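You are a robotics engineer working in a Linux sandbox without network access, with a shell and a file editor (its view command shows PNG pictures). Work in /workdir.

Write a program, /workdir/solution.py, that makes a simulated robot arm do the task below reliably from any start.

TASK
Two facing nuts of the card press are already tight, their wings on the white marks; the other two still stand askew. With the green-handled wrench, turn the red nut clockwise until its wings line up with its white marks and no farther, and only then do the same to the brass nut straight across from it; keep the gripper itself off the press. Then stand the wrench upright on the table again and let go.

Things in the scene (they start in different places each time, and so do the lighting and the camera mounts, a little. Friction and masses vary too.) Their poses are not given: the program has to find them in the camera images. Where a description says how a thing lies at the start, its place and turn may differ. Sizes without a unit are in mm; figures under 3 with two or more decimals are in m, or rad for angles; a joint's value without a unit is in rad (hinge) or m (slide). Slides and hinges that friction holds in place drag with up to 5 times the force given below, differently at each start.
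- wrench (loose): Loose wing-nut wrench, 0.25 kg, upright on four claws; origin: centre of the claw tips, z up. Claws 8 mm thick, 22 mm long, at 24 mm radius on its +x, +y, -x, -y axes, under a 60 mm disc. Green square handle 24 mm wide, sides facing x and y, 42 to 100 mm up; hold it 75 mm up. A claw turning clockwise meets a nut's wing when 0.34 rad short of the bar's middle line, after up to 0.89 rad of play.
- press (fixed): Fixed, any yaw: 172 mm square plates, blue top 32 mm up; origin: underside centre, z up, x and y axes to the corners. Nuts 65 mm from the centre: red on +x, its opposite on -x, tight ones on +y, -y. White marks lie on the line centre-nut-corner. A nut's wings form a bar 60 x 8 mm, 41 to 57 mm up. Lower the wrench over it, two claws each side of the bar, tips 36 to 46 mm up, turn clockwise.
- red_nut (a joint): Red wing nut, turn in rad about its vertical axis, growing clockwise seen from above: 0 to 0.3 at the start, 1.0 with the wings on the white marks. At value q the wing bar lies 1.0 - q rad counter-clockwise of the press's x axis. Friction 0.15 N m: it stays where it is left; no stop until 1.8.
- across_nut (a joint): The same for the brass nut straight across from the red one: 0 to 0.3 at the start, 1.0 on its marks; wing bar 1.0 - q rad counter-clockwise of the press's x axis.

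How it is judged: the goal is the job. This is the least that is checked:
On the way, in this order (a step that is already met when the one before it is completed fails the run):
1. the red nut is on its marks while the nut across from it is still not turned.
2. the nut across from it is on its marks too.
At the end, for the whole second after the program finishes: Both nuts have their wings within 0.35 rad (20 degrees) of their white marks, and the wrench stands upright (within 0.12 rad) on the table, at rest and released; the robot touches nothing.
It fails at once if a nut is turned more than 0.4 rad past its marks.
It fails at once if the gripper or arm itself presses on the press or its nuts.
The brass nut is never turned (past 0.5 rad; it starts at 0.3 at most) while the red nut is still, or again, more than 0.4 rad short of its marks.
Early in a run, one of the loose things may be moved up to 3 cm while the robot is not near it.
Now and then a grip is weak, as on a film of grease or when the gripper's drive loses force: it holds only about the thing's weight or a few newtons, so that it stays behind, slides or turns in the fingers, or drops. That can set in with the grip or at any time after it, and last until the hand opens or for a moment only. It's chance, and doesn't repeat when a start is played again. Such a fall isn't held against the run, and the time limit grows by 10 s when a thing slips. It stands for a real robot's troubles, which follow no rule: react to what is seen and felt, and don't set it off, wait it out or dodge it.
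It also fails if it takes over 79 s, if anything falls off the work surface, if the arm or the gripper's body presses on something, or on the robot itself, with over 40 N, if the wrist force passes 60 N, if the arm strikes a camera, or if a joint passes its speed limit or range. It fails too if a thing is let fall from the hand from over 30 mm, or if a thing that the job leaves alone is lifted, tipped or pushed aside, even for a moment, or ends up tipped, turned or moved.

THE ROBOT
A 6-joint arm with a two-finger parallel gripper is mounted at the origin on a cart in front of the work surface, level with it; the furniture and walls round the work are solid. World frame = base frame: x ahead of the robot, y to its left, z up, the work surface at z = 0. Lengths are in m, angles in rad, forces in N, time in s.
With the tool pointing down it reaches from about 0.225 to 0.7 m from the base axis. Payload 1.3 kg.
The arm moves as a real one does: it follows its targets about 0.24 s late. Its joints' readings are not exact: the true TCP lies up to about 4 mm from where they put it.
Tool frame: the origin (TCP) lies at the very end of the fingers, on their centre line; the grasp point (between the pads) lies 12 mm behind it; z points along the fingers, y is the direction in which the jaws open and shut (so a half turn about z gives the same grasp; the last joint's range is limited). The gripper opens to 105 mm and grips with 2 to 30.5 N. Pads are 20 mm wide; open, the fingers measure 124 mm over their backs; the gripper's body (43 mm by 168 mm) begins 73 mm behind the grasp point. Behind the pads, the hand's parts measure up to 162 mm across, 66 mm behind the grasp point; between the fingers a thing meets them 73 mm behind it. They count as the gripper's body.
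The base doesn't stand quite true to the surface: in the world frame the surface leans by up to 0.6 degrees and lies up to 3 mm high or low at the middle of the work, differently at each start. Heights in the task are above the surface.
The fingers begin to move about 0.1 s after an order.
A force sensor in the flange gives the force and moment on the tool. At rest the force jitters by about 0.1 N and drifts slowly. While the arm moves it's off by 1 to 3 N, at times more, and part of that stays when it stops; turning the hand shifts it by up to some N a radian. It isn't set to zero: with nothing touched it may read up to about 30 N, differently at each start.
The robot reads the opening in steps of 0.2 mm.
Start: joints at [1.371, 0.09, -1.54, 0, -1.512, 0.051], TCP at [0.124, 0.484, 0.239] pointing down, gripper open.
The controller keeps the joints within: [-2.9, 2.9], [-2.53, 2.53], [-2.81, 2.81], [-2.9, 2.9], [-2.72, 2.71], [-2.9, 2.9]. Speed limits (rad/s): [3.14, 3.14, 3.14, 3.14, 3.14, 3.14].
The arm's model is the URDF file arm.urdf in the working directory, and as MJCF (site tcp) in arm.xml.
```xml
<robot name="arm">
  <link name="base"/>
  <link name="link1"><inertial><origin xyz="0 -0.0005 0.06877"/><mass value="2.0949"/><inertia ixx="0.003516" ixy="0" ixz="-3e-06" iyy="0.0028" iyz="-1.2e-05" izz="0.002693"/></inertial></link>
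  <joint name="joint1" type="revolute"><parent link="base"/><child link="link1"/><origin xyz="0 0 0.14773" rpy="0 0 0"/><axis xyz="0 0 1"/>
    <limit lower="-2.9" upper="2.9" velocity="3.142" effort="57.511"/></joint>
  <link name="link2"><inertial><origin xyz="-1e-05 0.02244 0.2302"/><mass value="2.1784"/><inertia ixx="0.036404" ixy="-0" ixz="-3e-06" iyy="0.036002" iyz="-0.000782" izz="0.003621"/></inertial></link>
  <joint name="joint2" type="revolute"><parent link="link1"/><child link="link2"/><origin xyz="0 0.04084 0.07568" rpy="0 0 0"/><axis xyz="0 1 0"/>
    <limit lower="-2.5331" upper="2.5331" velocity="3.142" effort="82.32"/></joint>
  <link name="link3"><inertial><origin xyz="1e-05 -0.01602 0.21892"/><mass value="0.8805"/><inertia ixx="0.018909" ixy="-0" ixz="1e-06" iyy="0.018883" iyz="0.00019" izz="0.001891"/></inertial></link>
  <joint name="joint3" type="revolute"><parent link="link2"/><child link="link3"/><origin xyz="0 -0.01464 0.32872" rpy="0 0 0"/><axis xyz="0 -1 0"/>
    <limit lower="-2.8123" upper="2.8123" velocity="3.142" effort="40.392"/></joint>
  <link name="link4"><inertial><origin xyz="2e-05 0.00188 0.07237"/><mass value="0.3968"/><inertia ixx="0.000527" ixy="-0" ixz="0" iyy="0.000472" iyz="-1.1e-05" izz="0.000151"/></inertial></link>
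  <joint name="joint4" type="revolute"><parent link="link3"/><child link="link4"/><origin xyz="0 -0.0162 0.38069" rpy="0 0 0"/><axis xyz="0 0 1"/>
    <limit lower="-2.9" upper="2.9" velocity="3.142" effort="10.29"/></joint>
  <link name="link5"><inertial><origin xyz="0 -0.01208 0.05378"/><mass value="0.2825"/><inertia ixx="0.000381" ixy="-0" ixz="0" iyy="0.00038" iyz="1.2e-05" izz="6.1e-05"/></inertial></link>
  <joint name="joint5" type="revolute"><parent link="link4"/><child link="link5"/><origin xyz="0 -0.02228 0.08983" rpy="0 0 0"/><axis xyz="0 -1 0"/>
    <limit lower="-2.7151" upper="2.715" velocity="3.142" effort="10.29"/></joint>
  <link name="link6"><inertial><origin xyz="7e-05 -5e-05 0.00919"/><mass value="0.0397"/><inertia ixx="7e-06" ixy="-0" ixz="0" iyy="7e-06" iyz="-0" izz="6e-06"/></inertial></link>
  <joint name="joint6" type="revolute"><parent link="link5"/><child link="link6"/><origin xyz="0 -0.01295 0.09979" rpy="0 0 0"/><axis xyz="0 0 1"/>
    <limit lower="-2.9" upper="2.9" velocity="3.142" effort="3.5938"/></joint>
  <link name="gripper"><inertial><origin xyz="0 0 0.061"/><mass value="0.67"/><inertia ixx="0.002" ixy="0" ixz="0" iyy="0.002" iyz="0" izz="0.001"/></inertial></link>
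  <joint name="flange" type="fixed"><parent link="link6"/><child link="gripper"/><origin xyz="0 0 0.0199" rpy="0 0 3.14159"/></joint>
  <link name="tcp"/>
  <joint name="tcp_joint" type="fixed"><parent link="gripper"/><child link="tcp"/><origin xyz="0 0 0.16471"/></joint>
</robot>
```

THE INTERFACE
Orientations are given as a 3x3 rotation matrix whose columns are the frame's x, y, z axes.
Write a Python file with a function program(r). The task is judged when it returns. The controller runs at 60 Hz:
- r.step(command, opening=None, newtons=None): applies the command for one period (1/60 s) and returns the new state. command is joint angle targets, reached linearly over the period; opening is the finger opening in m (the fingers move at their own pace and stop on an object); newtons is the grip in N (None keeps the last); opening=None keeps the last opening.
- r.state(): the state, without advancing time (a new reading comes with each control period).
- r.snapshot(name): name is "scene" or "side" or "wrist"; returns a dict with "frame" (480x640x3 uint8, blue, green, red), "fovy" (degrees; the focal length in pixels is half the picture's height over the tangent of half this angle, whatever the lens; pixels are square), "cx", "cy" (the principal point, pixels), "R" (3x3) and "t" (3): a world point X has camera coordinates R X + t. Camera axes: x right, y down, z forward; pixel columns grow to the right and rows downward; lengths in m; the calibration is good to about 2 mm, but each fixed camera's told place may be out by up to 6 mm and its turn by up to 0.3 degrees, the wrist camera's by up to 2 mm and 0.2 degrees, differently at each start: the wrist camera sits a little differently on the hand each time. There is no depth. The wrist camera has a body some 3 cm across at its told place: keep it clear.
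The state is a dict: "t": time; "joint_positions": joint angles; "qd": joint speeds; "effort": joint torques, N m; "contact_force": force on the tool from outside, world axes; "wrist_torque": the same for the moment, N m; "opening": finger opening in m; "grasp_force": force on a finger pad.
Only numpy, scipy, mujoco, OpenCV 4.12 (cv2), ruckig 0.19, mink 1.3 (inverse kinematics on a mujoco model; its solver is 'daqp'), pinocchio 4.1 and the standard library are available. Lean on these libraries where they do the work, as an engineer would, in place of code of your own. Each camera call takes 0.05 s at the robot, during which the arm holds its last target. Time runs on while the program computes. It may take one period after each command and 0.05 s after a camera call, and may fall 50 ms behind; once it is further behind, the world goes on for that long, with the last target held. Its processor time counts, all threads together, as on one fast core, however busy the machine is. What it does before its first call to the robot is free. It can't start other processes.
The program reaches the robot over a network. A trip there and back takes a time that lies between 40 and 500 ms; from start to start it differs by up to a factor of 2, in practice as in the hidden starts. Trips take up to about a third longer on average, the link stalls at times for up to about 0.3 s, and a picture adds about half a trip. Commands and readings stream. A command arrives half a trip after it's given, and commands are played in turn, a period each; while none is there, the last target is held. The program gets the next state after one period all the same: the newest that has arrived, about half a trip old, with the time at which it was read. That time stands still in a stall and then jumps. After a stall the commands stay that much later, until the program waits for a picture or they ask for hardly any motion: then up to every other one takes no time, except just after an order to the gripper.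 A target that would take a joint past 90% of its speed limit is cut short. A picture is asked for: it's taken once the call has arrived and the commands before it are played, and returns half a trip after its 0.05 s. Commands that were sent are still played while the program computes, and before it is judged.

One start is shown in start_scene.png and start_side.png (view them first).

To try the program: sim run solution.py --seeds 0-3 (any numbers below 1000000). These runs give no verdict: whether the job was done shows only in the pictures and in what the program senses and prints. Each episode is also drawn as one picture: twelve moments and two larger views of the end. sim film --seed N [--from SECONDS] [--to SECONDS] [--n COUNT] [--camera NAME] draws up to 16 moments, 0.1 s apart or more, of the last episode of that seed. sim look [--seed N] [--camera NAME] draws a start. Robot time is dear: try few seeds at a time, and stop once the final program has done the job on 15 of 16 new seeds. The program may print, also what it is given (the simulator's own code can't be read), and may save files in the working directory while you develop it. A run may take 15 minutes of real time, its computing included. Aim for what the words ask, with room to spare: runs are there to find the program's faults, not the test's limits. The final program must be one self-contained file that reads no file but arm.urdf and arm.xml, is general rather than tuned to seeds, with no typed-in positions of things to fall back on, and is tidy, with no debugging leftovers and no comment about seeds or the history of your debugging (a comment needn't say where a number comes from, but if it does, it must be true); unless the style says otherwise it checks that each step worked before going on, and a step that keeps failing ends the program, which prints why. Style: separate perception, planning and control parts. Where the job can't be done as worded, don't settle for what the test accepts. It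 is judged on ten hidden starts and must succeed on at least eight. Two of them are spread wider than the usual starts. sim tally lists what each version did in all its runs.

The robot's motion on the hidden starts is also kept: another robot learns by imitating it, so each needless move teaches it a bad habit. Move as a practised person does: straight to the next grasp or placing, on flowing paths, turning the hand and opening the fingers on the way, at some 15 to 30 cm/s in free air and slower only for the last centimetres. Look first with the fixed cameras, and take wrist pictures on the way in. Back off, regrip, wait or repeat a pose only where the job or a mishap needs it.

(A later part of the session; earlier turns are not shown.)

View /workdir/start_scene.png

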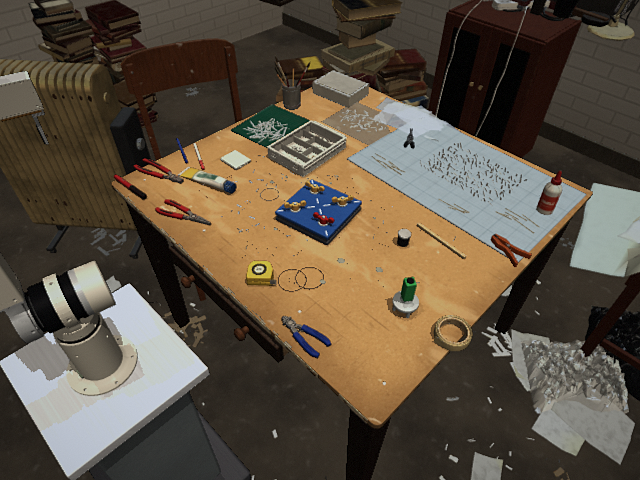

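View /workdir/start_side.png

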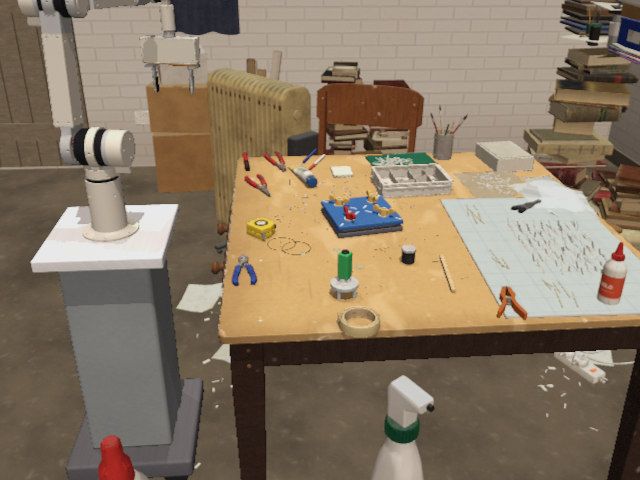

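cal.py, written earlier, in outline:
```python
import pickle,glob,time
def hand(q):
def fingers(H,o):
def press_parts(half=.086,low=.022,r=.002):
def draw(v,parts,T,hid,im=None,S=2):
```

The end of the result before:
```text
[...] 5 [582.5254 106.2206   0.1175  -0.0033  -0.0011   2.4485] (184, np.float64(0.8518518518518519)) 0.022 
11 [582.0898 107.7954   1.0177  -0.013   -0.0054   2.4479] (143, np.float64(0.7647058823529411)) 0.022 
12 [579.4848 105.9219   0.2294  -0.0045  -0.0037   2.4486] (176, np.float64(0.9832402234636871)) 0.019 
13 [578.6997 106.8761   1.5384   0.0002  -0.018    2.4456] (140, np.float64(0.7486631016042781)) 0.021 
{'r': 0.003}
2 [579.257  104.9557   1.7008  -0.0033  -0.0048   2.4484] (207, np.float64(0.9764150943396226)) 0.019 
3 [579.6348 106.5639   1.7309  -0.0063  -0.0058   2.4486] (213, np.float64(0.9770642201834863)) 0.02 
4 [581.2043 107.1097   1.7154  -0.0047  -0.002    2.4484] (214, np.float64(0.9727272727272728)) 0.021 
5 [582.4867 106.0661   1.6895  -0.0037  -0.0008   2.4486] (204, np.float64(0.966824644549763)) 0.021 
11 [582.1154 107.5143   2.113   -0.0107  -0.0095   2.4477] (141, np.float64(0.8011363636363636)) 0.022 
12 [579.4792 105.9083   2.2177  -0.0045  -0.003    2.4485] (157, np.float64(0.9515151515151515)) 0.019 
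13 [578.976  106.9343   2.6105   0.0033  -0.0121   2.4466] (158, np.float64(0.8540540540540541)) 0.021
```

```bash
cd /workdir; cat > cal2.py <<'E'
from cal import *
ims=[]
for k in(11,13):
    v=View(pics[k][1]);H=v.pose@np.linalg.inv(M);o=pics[k][2]['opening'];hid=fingers(H,o)+[apply(H,cylinder(.031,(-.041,-.031))),apply(H,box((-.012,.012),(-.012,.012),(-.03,.04)))]
    P=press_parts(r=.003);f=fit_outline(v,P,frame([.578,.102,0],.875+QUARTER),[.01,.01,.005,.01,.01,.05],(16,6,2.5),hid)
    im=draw(v,P,f.pose,hid,S=3);im[cv2.resize(v.cover(hid),None,fx=3,fy=3)>0]//=2;ims.append(im[:,500:1500])
cv2.imwrite('pics/a.png',np.hstack(ims))
v=View(pics[7][1]);a=cv2.resize(v.image.astype(np.uint8)[170:450,150:520],None,fx=5,fy=5,interpolation=cv2.INTER_CUBIC);cv2.imwrite('pics/b.png',(255*(a/255)**.6).astype(np.uint8))
E
python cal2.py
```

View /workdir/pics/a.png

View /workdir/pics/b.png

```text
[[ 0.0004 -0.9622 -0.2723  0.0721]
 [-1.     -0.0007  0.001   0.0042]
 [-0.0012  0.2723 -0.9622  0.1455]
 [ 0.      0.      0.      1.    ]]
```

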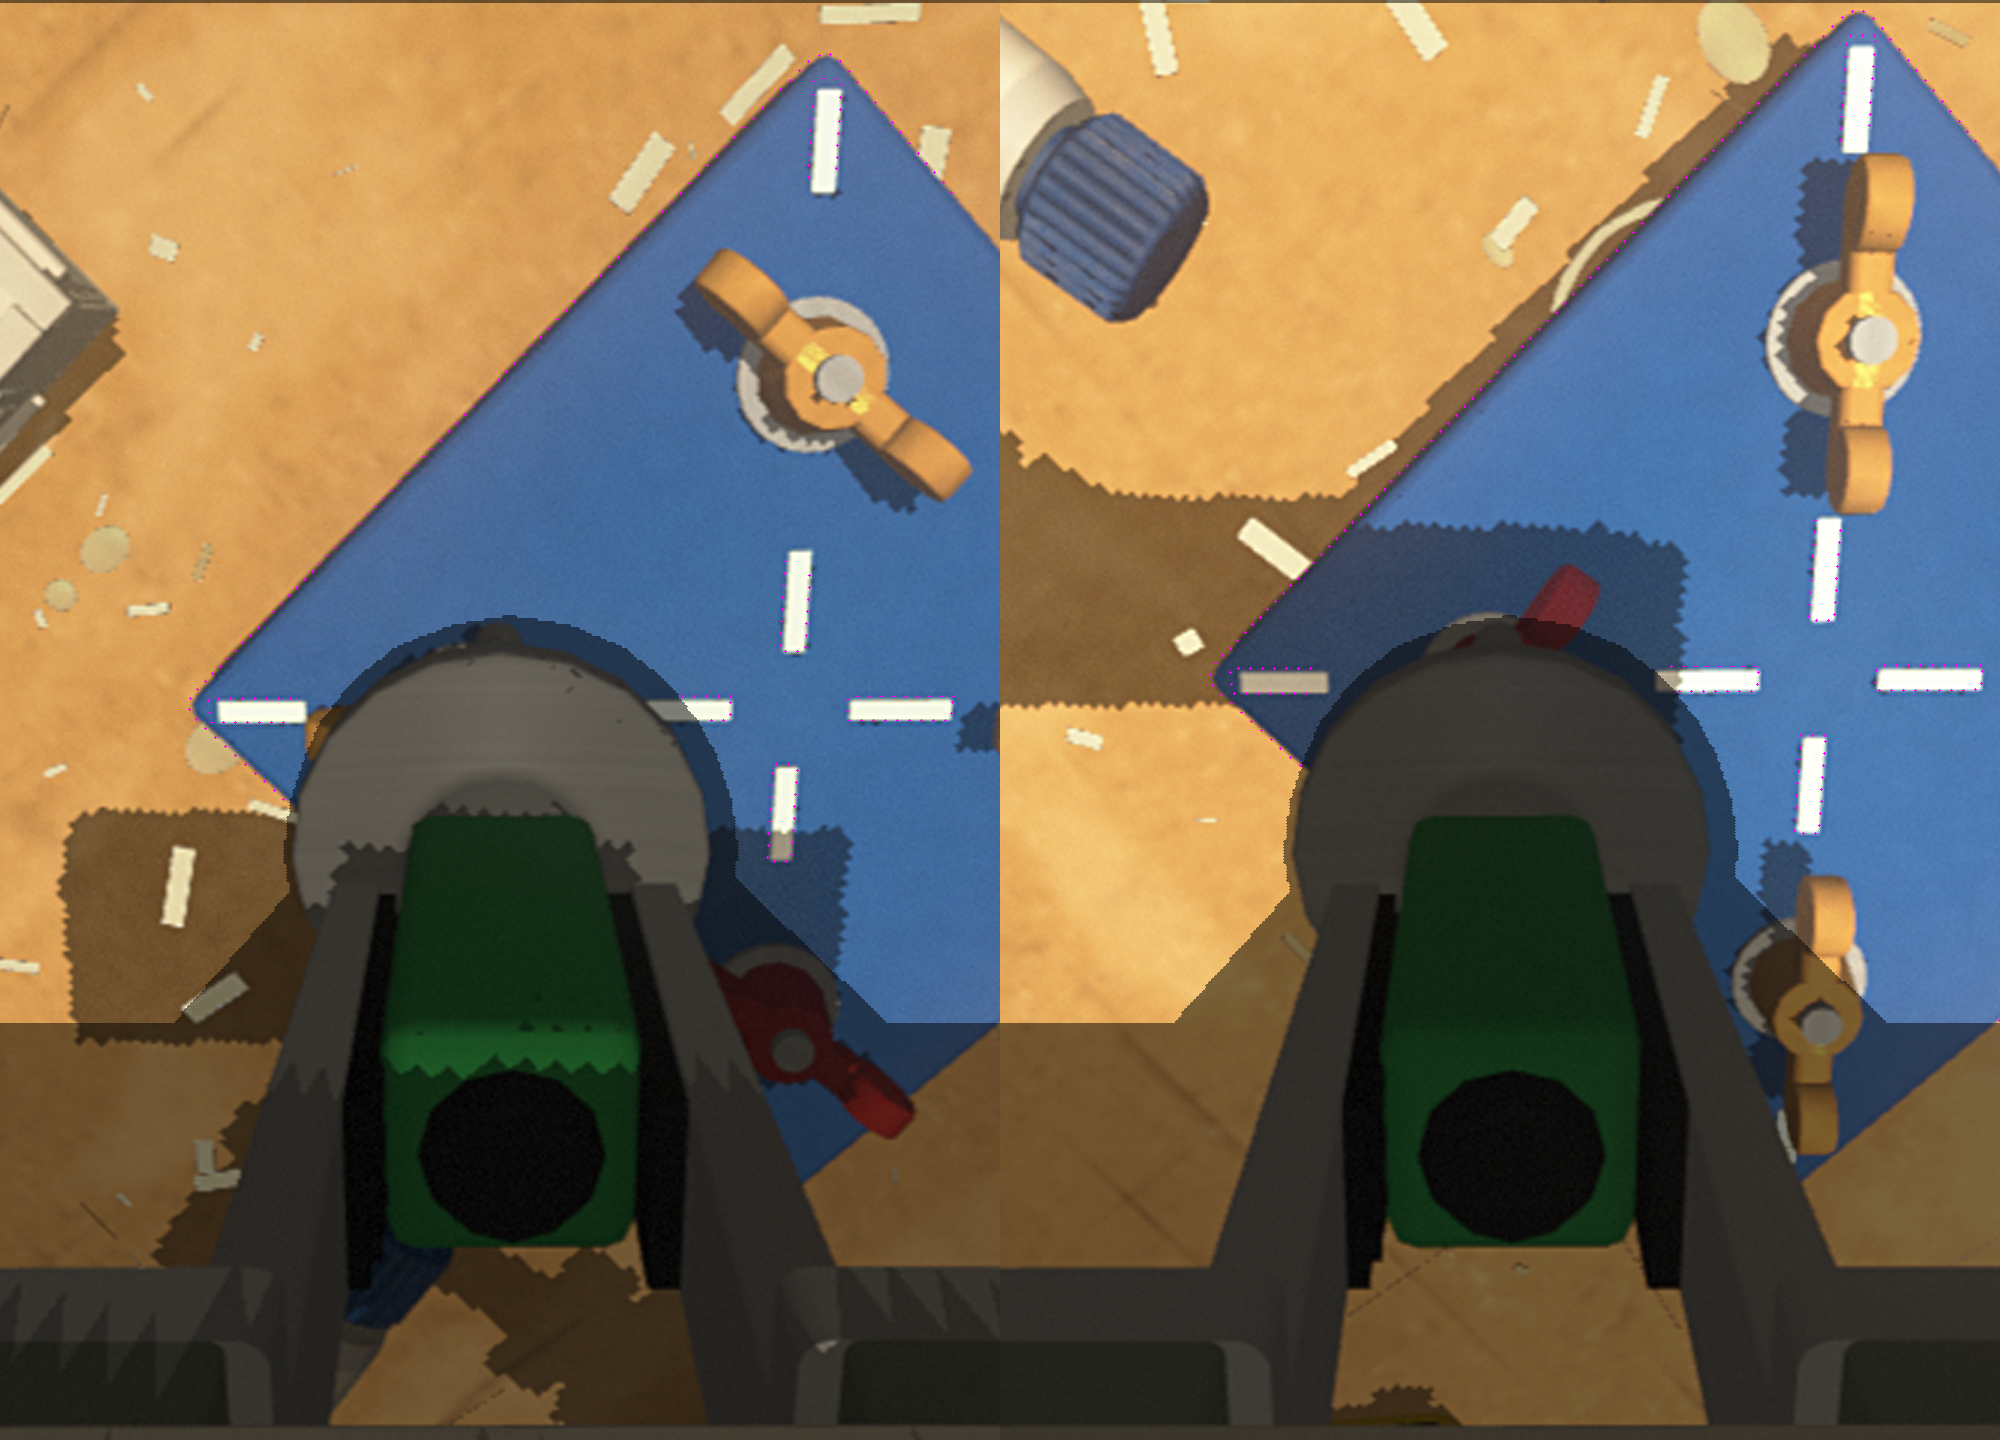

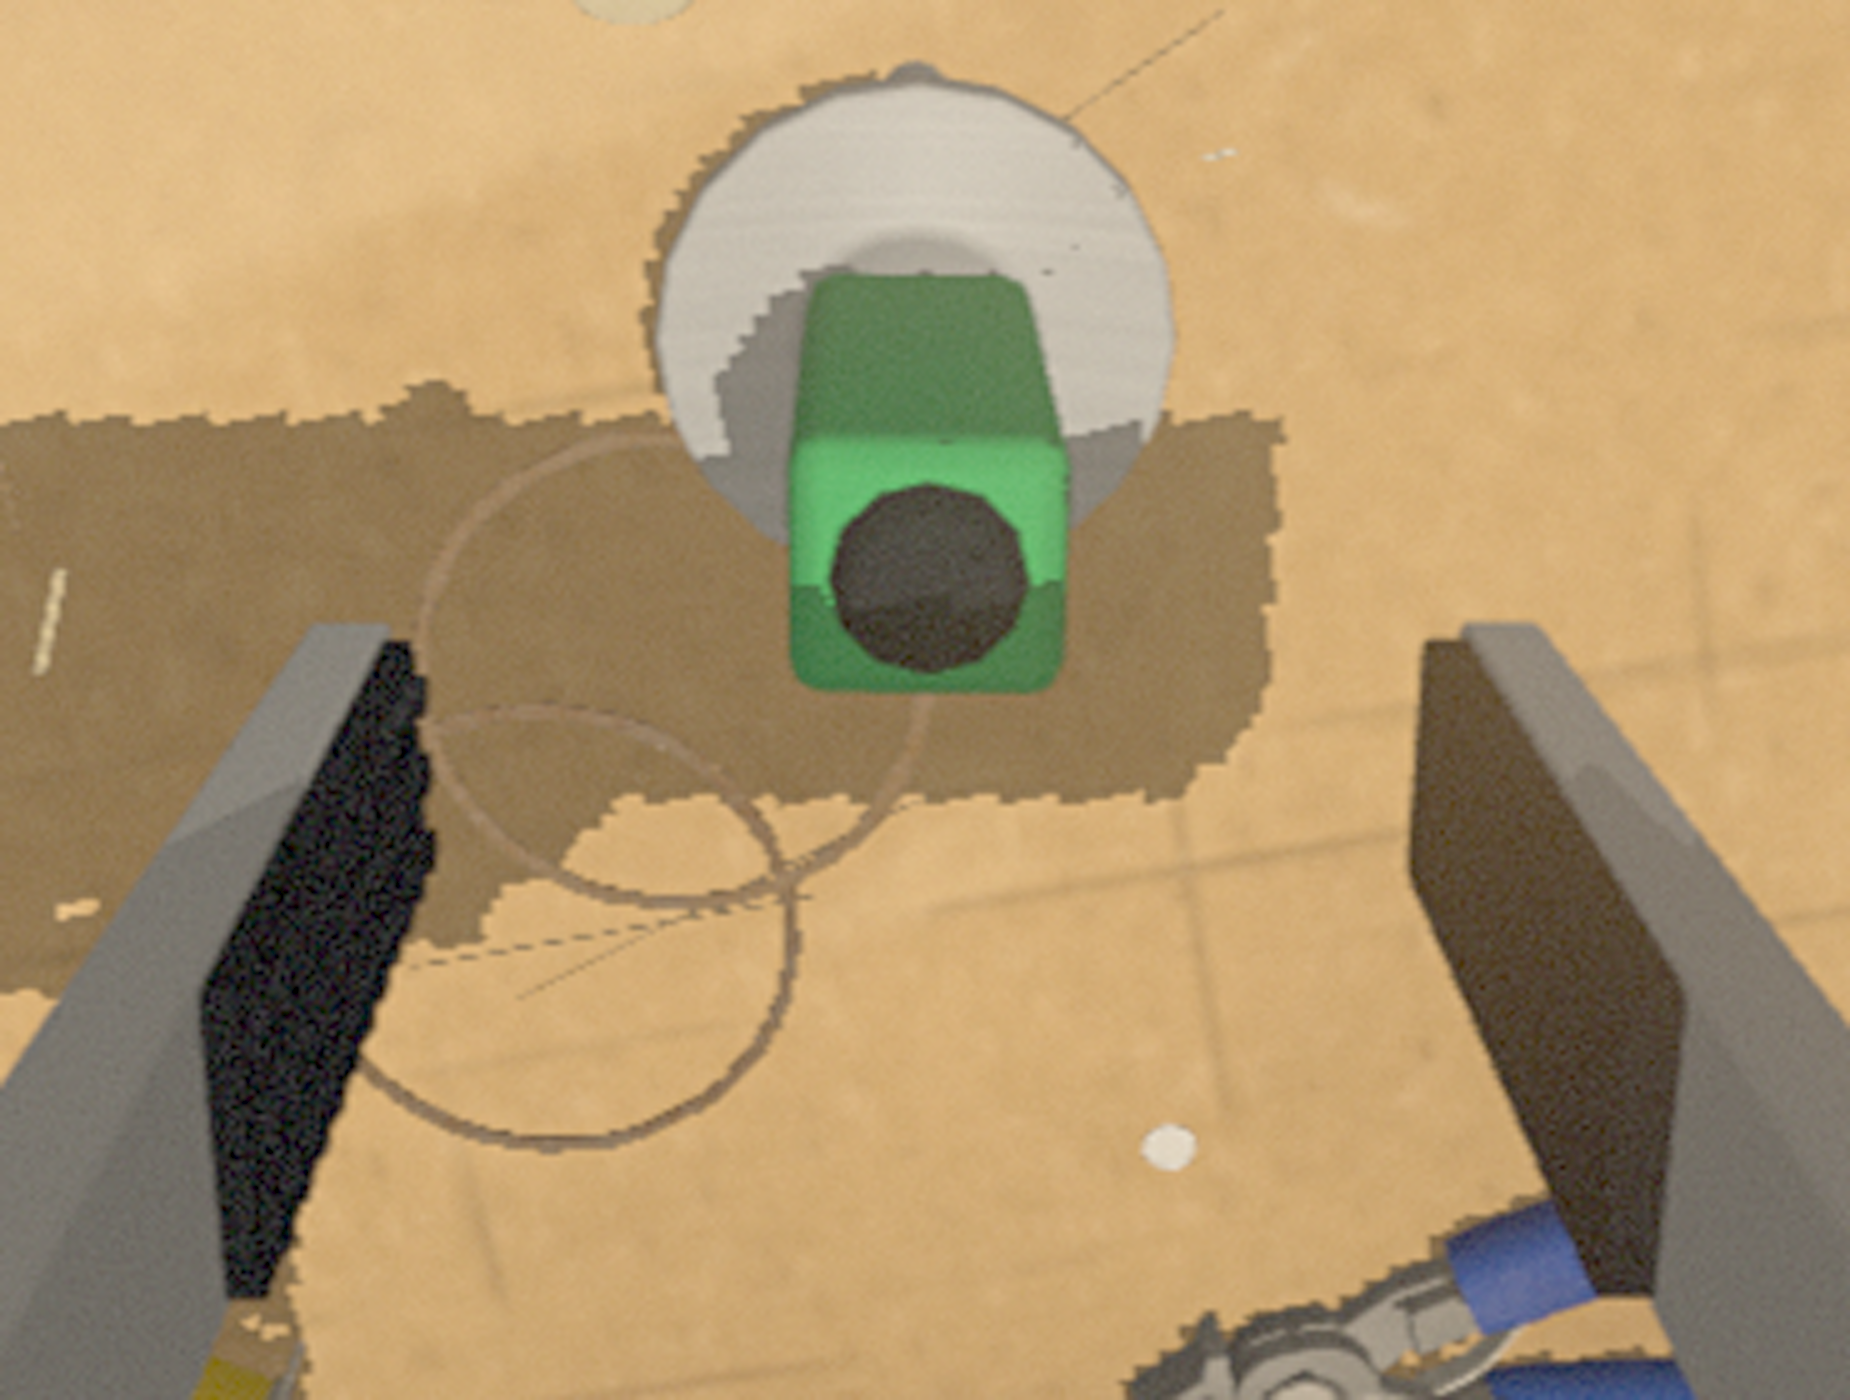

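```bash
cd /workdir; cat > cal3.py <<'E'
from cal import *
def ow(view,pose,points,spacing):
    pixels = view.project(apply(pose, points))
    ring = cv2.convexHull(pixels.astype(np.float32), returnPoints=False).ravel();ring = np.r_[ring, ring[0]]
    sides = np.diff(pixels[ring], axis=0);lengths = np.linalg.norm(sides, axis=1) + 1e-9;ends = np.cumsum(lengths)
    along = np.arange(spacing / 2, ends[-1], spacing);side = np.searchsorted(ends, along);back = ((ends[side] - along) / lengths[side])[:, None]
    return ring[side+1],ring[side],back,(sides / lengths[:, None])[side] @ [[0, -1], [1, 0]]
def bundle(mk,p0,sp,obs,poses,spread,reaches=(6,4,3,3,2)):
    p0=np.array(p0,float);sp=np.array(sp,float);n=len(p0);x=np.zeros(n+6*len(poses));spread=np.array(spread)
    def un(x): return p0+x[:n]*sp,[nudged(T,x[n+6*i:n+6*i+6]*spread) for i,T in enumerate(poses)]
    for reach in reaches:
        p,Ts=un(x);D=[]
        for oi,(v,hid,ti,arg) in enumerate(obs):
            for j,part in enumerate(mk(p,arg)):
                a,b,w,N=ow(v,Ts[ti],part.points,3);px=v.project(apply(Ts[ti],part.points[a]*(1-w)+part.points[b]*w))
                ok=v.shows(px,v.cover([*hid,*[apply(Ts[ti],h) for h in part.hidden_by]]))
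                if not ok.any():continue
                E,g=nearest_edges(v,px,N,part.measure,reach);ok&=g;D.append((oi,j,a[ok],b[ok],w[ok],N[ok],E[ok]))
        def f(x):
            p,Ts=un(x);C={o[3]:None for o in obs};C={k:mk(p,k) for k in C};R=[]
            for oi,j,a,b,w,N,E in D:
                v,_,ti,arg=obs[oi];P=C[arg][j].points;R.append(((v.project(apply(Ts[ti],P[a]*(1-w)+P[b]*w))-E)*N).sum(1))
            return np.r_[np.concatenate(R),x*.5]
        r=least_squares(f,x,loss='cauchy',f_scale=.6,max_nfev=12);x=r.x
    p,Ts=un(x);print('params',p,'med',np.median(abs(r.fun)),'inl',np.mean(abs(r.fun)<1));return p,Ts
def fingers(H,o):
    S=[]
    for s in(1,-1):
        S.append(apply(H,np.r_[box((-.011,.011),(s*o/2,s*(o/2+.009)),(0,)),box((-.011,.011),(s*o/2,s*(o/2+.015)),(.062,))]))
    S.append(apply(H,box((-.01,.01),(-.084,.084),(.061,.1))))
    return S
nuts=[cylinder(.031,(.04,.057),(.065*np.cos(a),.065*np.sin(a)),12) for a in np.arange(4)*QUARTER]
ROT=[frame(yaw=k*QUARTER) for k in range(4)];R45=frame(yaw=np.pi/4)
def mkpress(p,_):
    a,b,c,d_,w,z,low,r=p*.001
    P=[Part(apply(R45,rounded_bar(.086,low,.032,r)),blueness,nuts)]
    for k in range(4):
        for x in((a,b),(c,d_)):P.append(Part(apply(ROT[k],box(x,(-w,w),(z,))),opposite(blueness),nuts))
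    return P
def mkw(p,_):
    h,r,lo,top,cr,cz,dr,dz=p*.001
    bar=rounded_bar(h,lo,top,r)
    return [Part(bar,greenness,()),Part(cylinder(cr,(top,cz)),opposite(greenness),()),Part(cylinder(dr,(.022,dz)),greyness,[bar])]
def mkpad(p,o):
    xa,xb,gap,th,z0,z1,gap2=p*.001
    return [Part(box((xa,xb),(s*(o/2+g),s*(o/2+th)),(z0,z1)),darkness,()) for s,g in((1,gap),(-1,gap2))]
def V(k):
    v=View(pics[k][1]);return v,v.pose@np.linalg.inv(M),pics[k][2]['opening']
obs=[];poses=[]
for k in (2,3,4,5,11,12,13):
    v,H,o=V(k);hid=fingers(H,o)
    if k>10: hid+=[apply(H,cylinder(.032,(-.041,-.031))),apply(H,box((-.012,.012),(-.012,.012),(-.03,.04)))]
    f=fit_outline(v,press_parts(r=.003),frame([.578,.102,0],.875+QUARTER),[.01,.01,.005,.01,.01,.05],(16,6,2.5),hid)
    obs.append((v,hid,len(poses),0));poses.append(f.pose)
p,Ts=bundle(mkpress,[12,32,97,115,2.5,32.3,22,2.5],[1,1,1,1,1,.5,3,1],obs,poses,[.005]*3+[.01]*3)
for T,k in zip(Ts,(2,3,4,5,11,12,13)):print(show(T),show(np.linalg.inv(V(k)[1])@T))
print('wrench')
obs=[(V(k)[0],fingers(*V(k)[1:]),i,0) for i,k in enumerate((6,7,8))]
p,Ts=bundle(mkw,[12,2.5,42,100,9,101,30,30],[.01,1,.01,.01,1,1,.3,2],obs,[frame([.5167,-.1758,0],-.18)]*3,[.005]*3+[.005,.005,.1],(10,6,4,3,2))
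for T in Ts:print(show(T))
obs=[(V(k)[0],fingers(*V(k)[1:]),0,0) for i,k in enumerate((6,7,8))]
p,Ts=bundle(mkw,[12,2.5,42,100,9,101,30,30],[1,1,1,1,1,1,1,2],obs,[frame([.5167,-.1758,0],-.18)],[.005]*3+[.005,.005,.1],(10,6,4,3,2));print(show(Ts[0]))
print('pads')
obs=[]
for k in(2,3,4,5,6,7,8):
    v,H,o=V(k);v.pose=M.copy();obs.append((v,[],0,round(o,4)))
p,Ts=bundle(mkpad,[-10,10,0,3,1,48,0],[2,2,1,2,2,4,1],obs,[frame([-.0006,.0016,0])],[1e-5,1e-5,1e-5,1e-5,1e-5,1e-5],(8,6,4,3,2))
cv2.imwrite('pics/a.png',draw(obs[-2][0],mkpad(p,.0699),Ts[0],[],S=3)[700:,400:1600])
E
python cal3.py
```

View /workdir/pics/a.png

```text
[[ 0.0004 -0.9622 -0.2723  0.0721]
 [-1.     -0.0007  0.001   0.0042]
 [-0.0012  0.2723 -0.9622  0.1455]
 [ 0.      0.      0.      1.    ]]
params [ 11.8187  32.2165  96.9999 114.3166   2.2028  32.652    1.4307   3.0548] med 0.08644276988735586 inl 0.9953338119167265
[579.2464 104.9497   1.7291  -0.0023  -0.0047   2.4483] [   3.406    -1.1725 -128.2688   -0.0023   -0.0046    0.9483]
[579.6503 106.5473   1.7001  -0.0039  -0.0044   2.4486] [   3.9766    3.5313 -128.2991   -0.004    -0.0045    1.9483]
[581.2028 107.105    1.732   -0.005   -0.0034   2.4483] [   0.2864    6.479  -128.2657   -0.005    -0.0035    2.9482]
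[582.5003 106.0711   1.7803  -0.0046  -0.002    2.4485] [  -4.1593    4.9508 -128.2178   -0.0046   -0.002    -2.3348]
[581.5383 107.2233   1.2046  -0.0058  -0.0039   2.4486] [  -1.4319  -57.4994 -142.4504   -0.005    -0.0044   -3.1392]
[579.4917 105.9033   2.2998  -0.003   -0.0037   2.4483] [  68.237     1.4033 -140.1605   -0.0039   -0.0028    1.5777]
[579.287  106.3651   1.6744  -0.0036  -0.0051   2.4484] [   5.34    -62.3612 -141.3098   -0.0035   -0.0052    1.5748]
wrench
params [ 11.9997   2.8927  41.9994 100.0003   8.4186 100.9261  29.7516  29.7637] med 0.1766034426552129 inl 0.9644444444444444
[ 516.7695 -175.4794    1.6014    0.0021   -0.0008   -0.1911]
[ 516.7567 -175.4952    1.2213    0.0016   -0.0034   -0.1885]
[ 516.3711 -175.7607    1.8237    0.0014   -0.0041   -0.1931]
params [11.9141  3.1915 40.9439 99.0345  8.3375 99.5791 29.5688 28.7314] med 0.3427921678598486 inl 0.9484066767830045
[ 517.0709 -175.6924    4.1288    0.0018   -0.0013   -0.2025]
pads
params [-9.2842  9.134   0.8301  3.0838  1.6721 46.1289 -0.0688] med 0.1488816000546445 inl 0.9774744027303754
```

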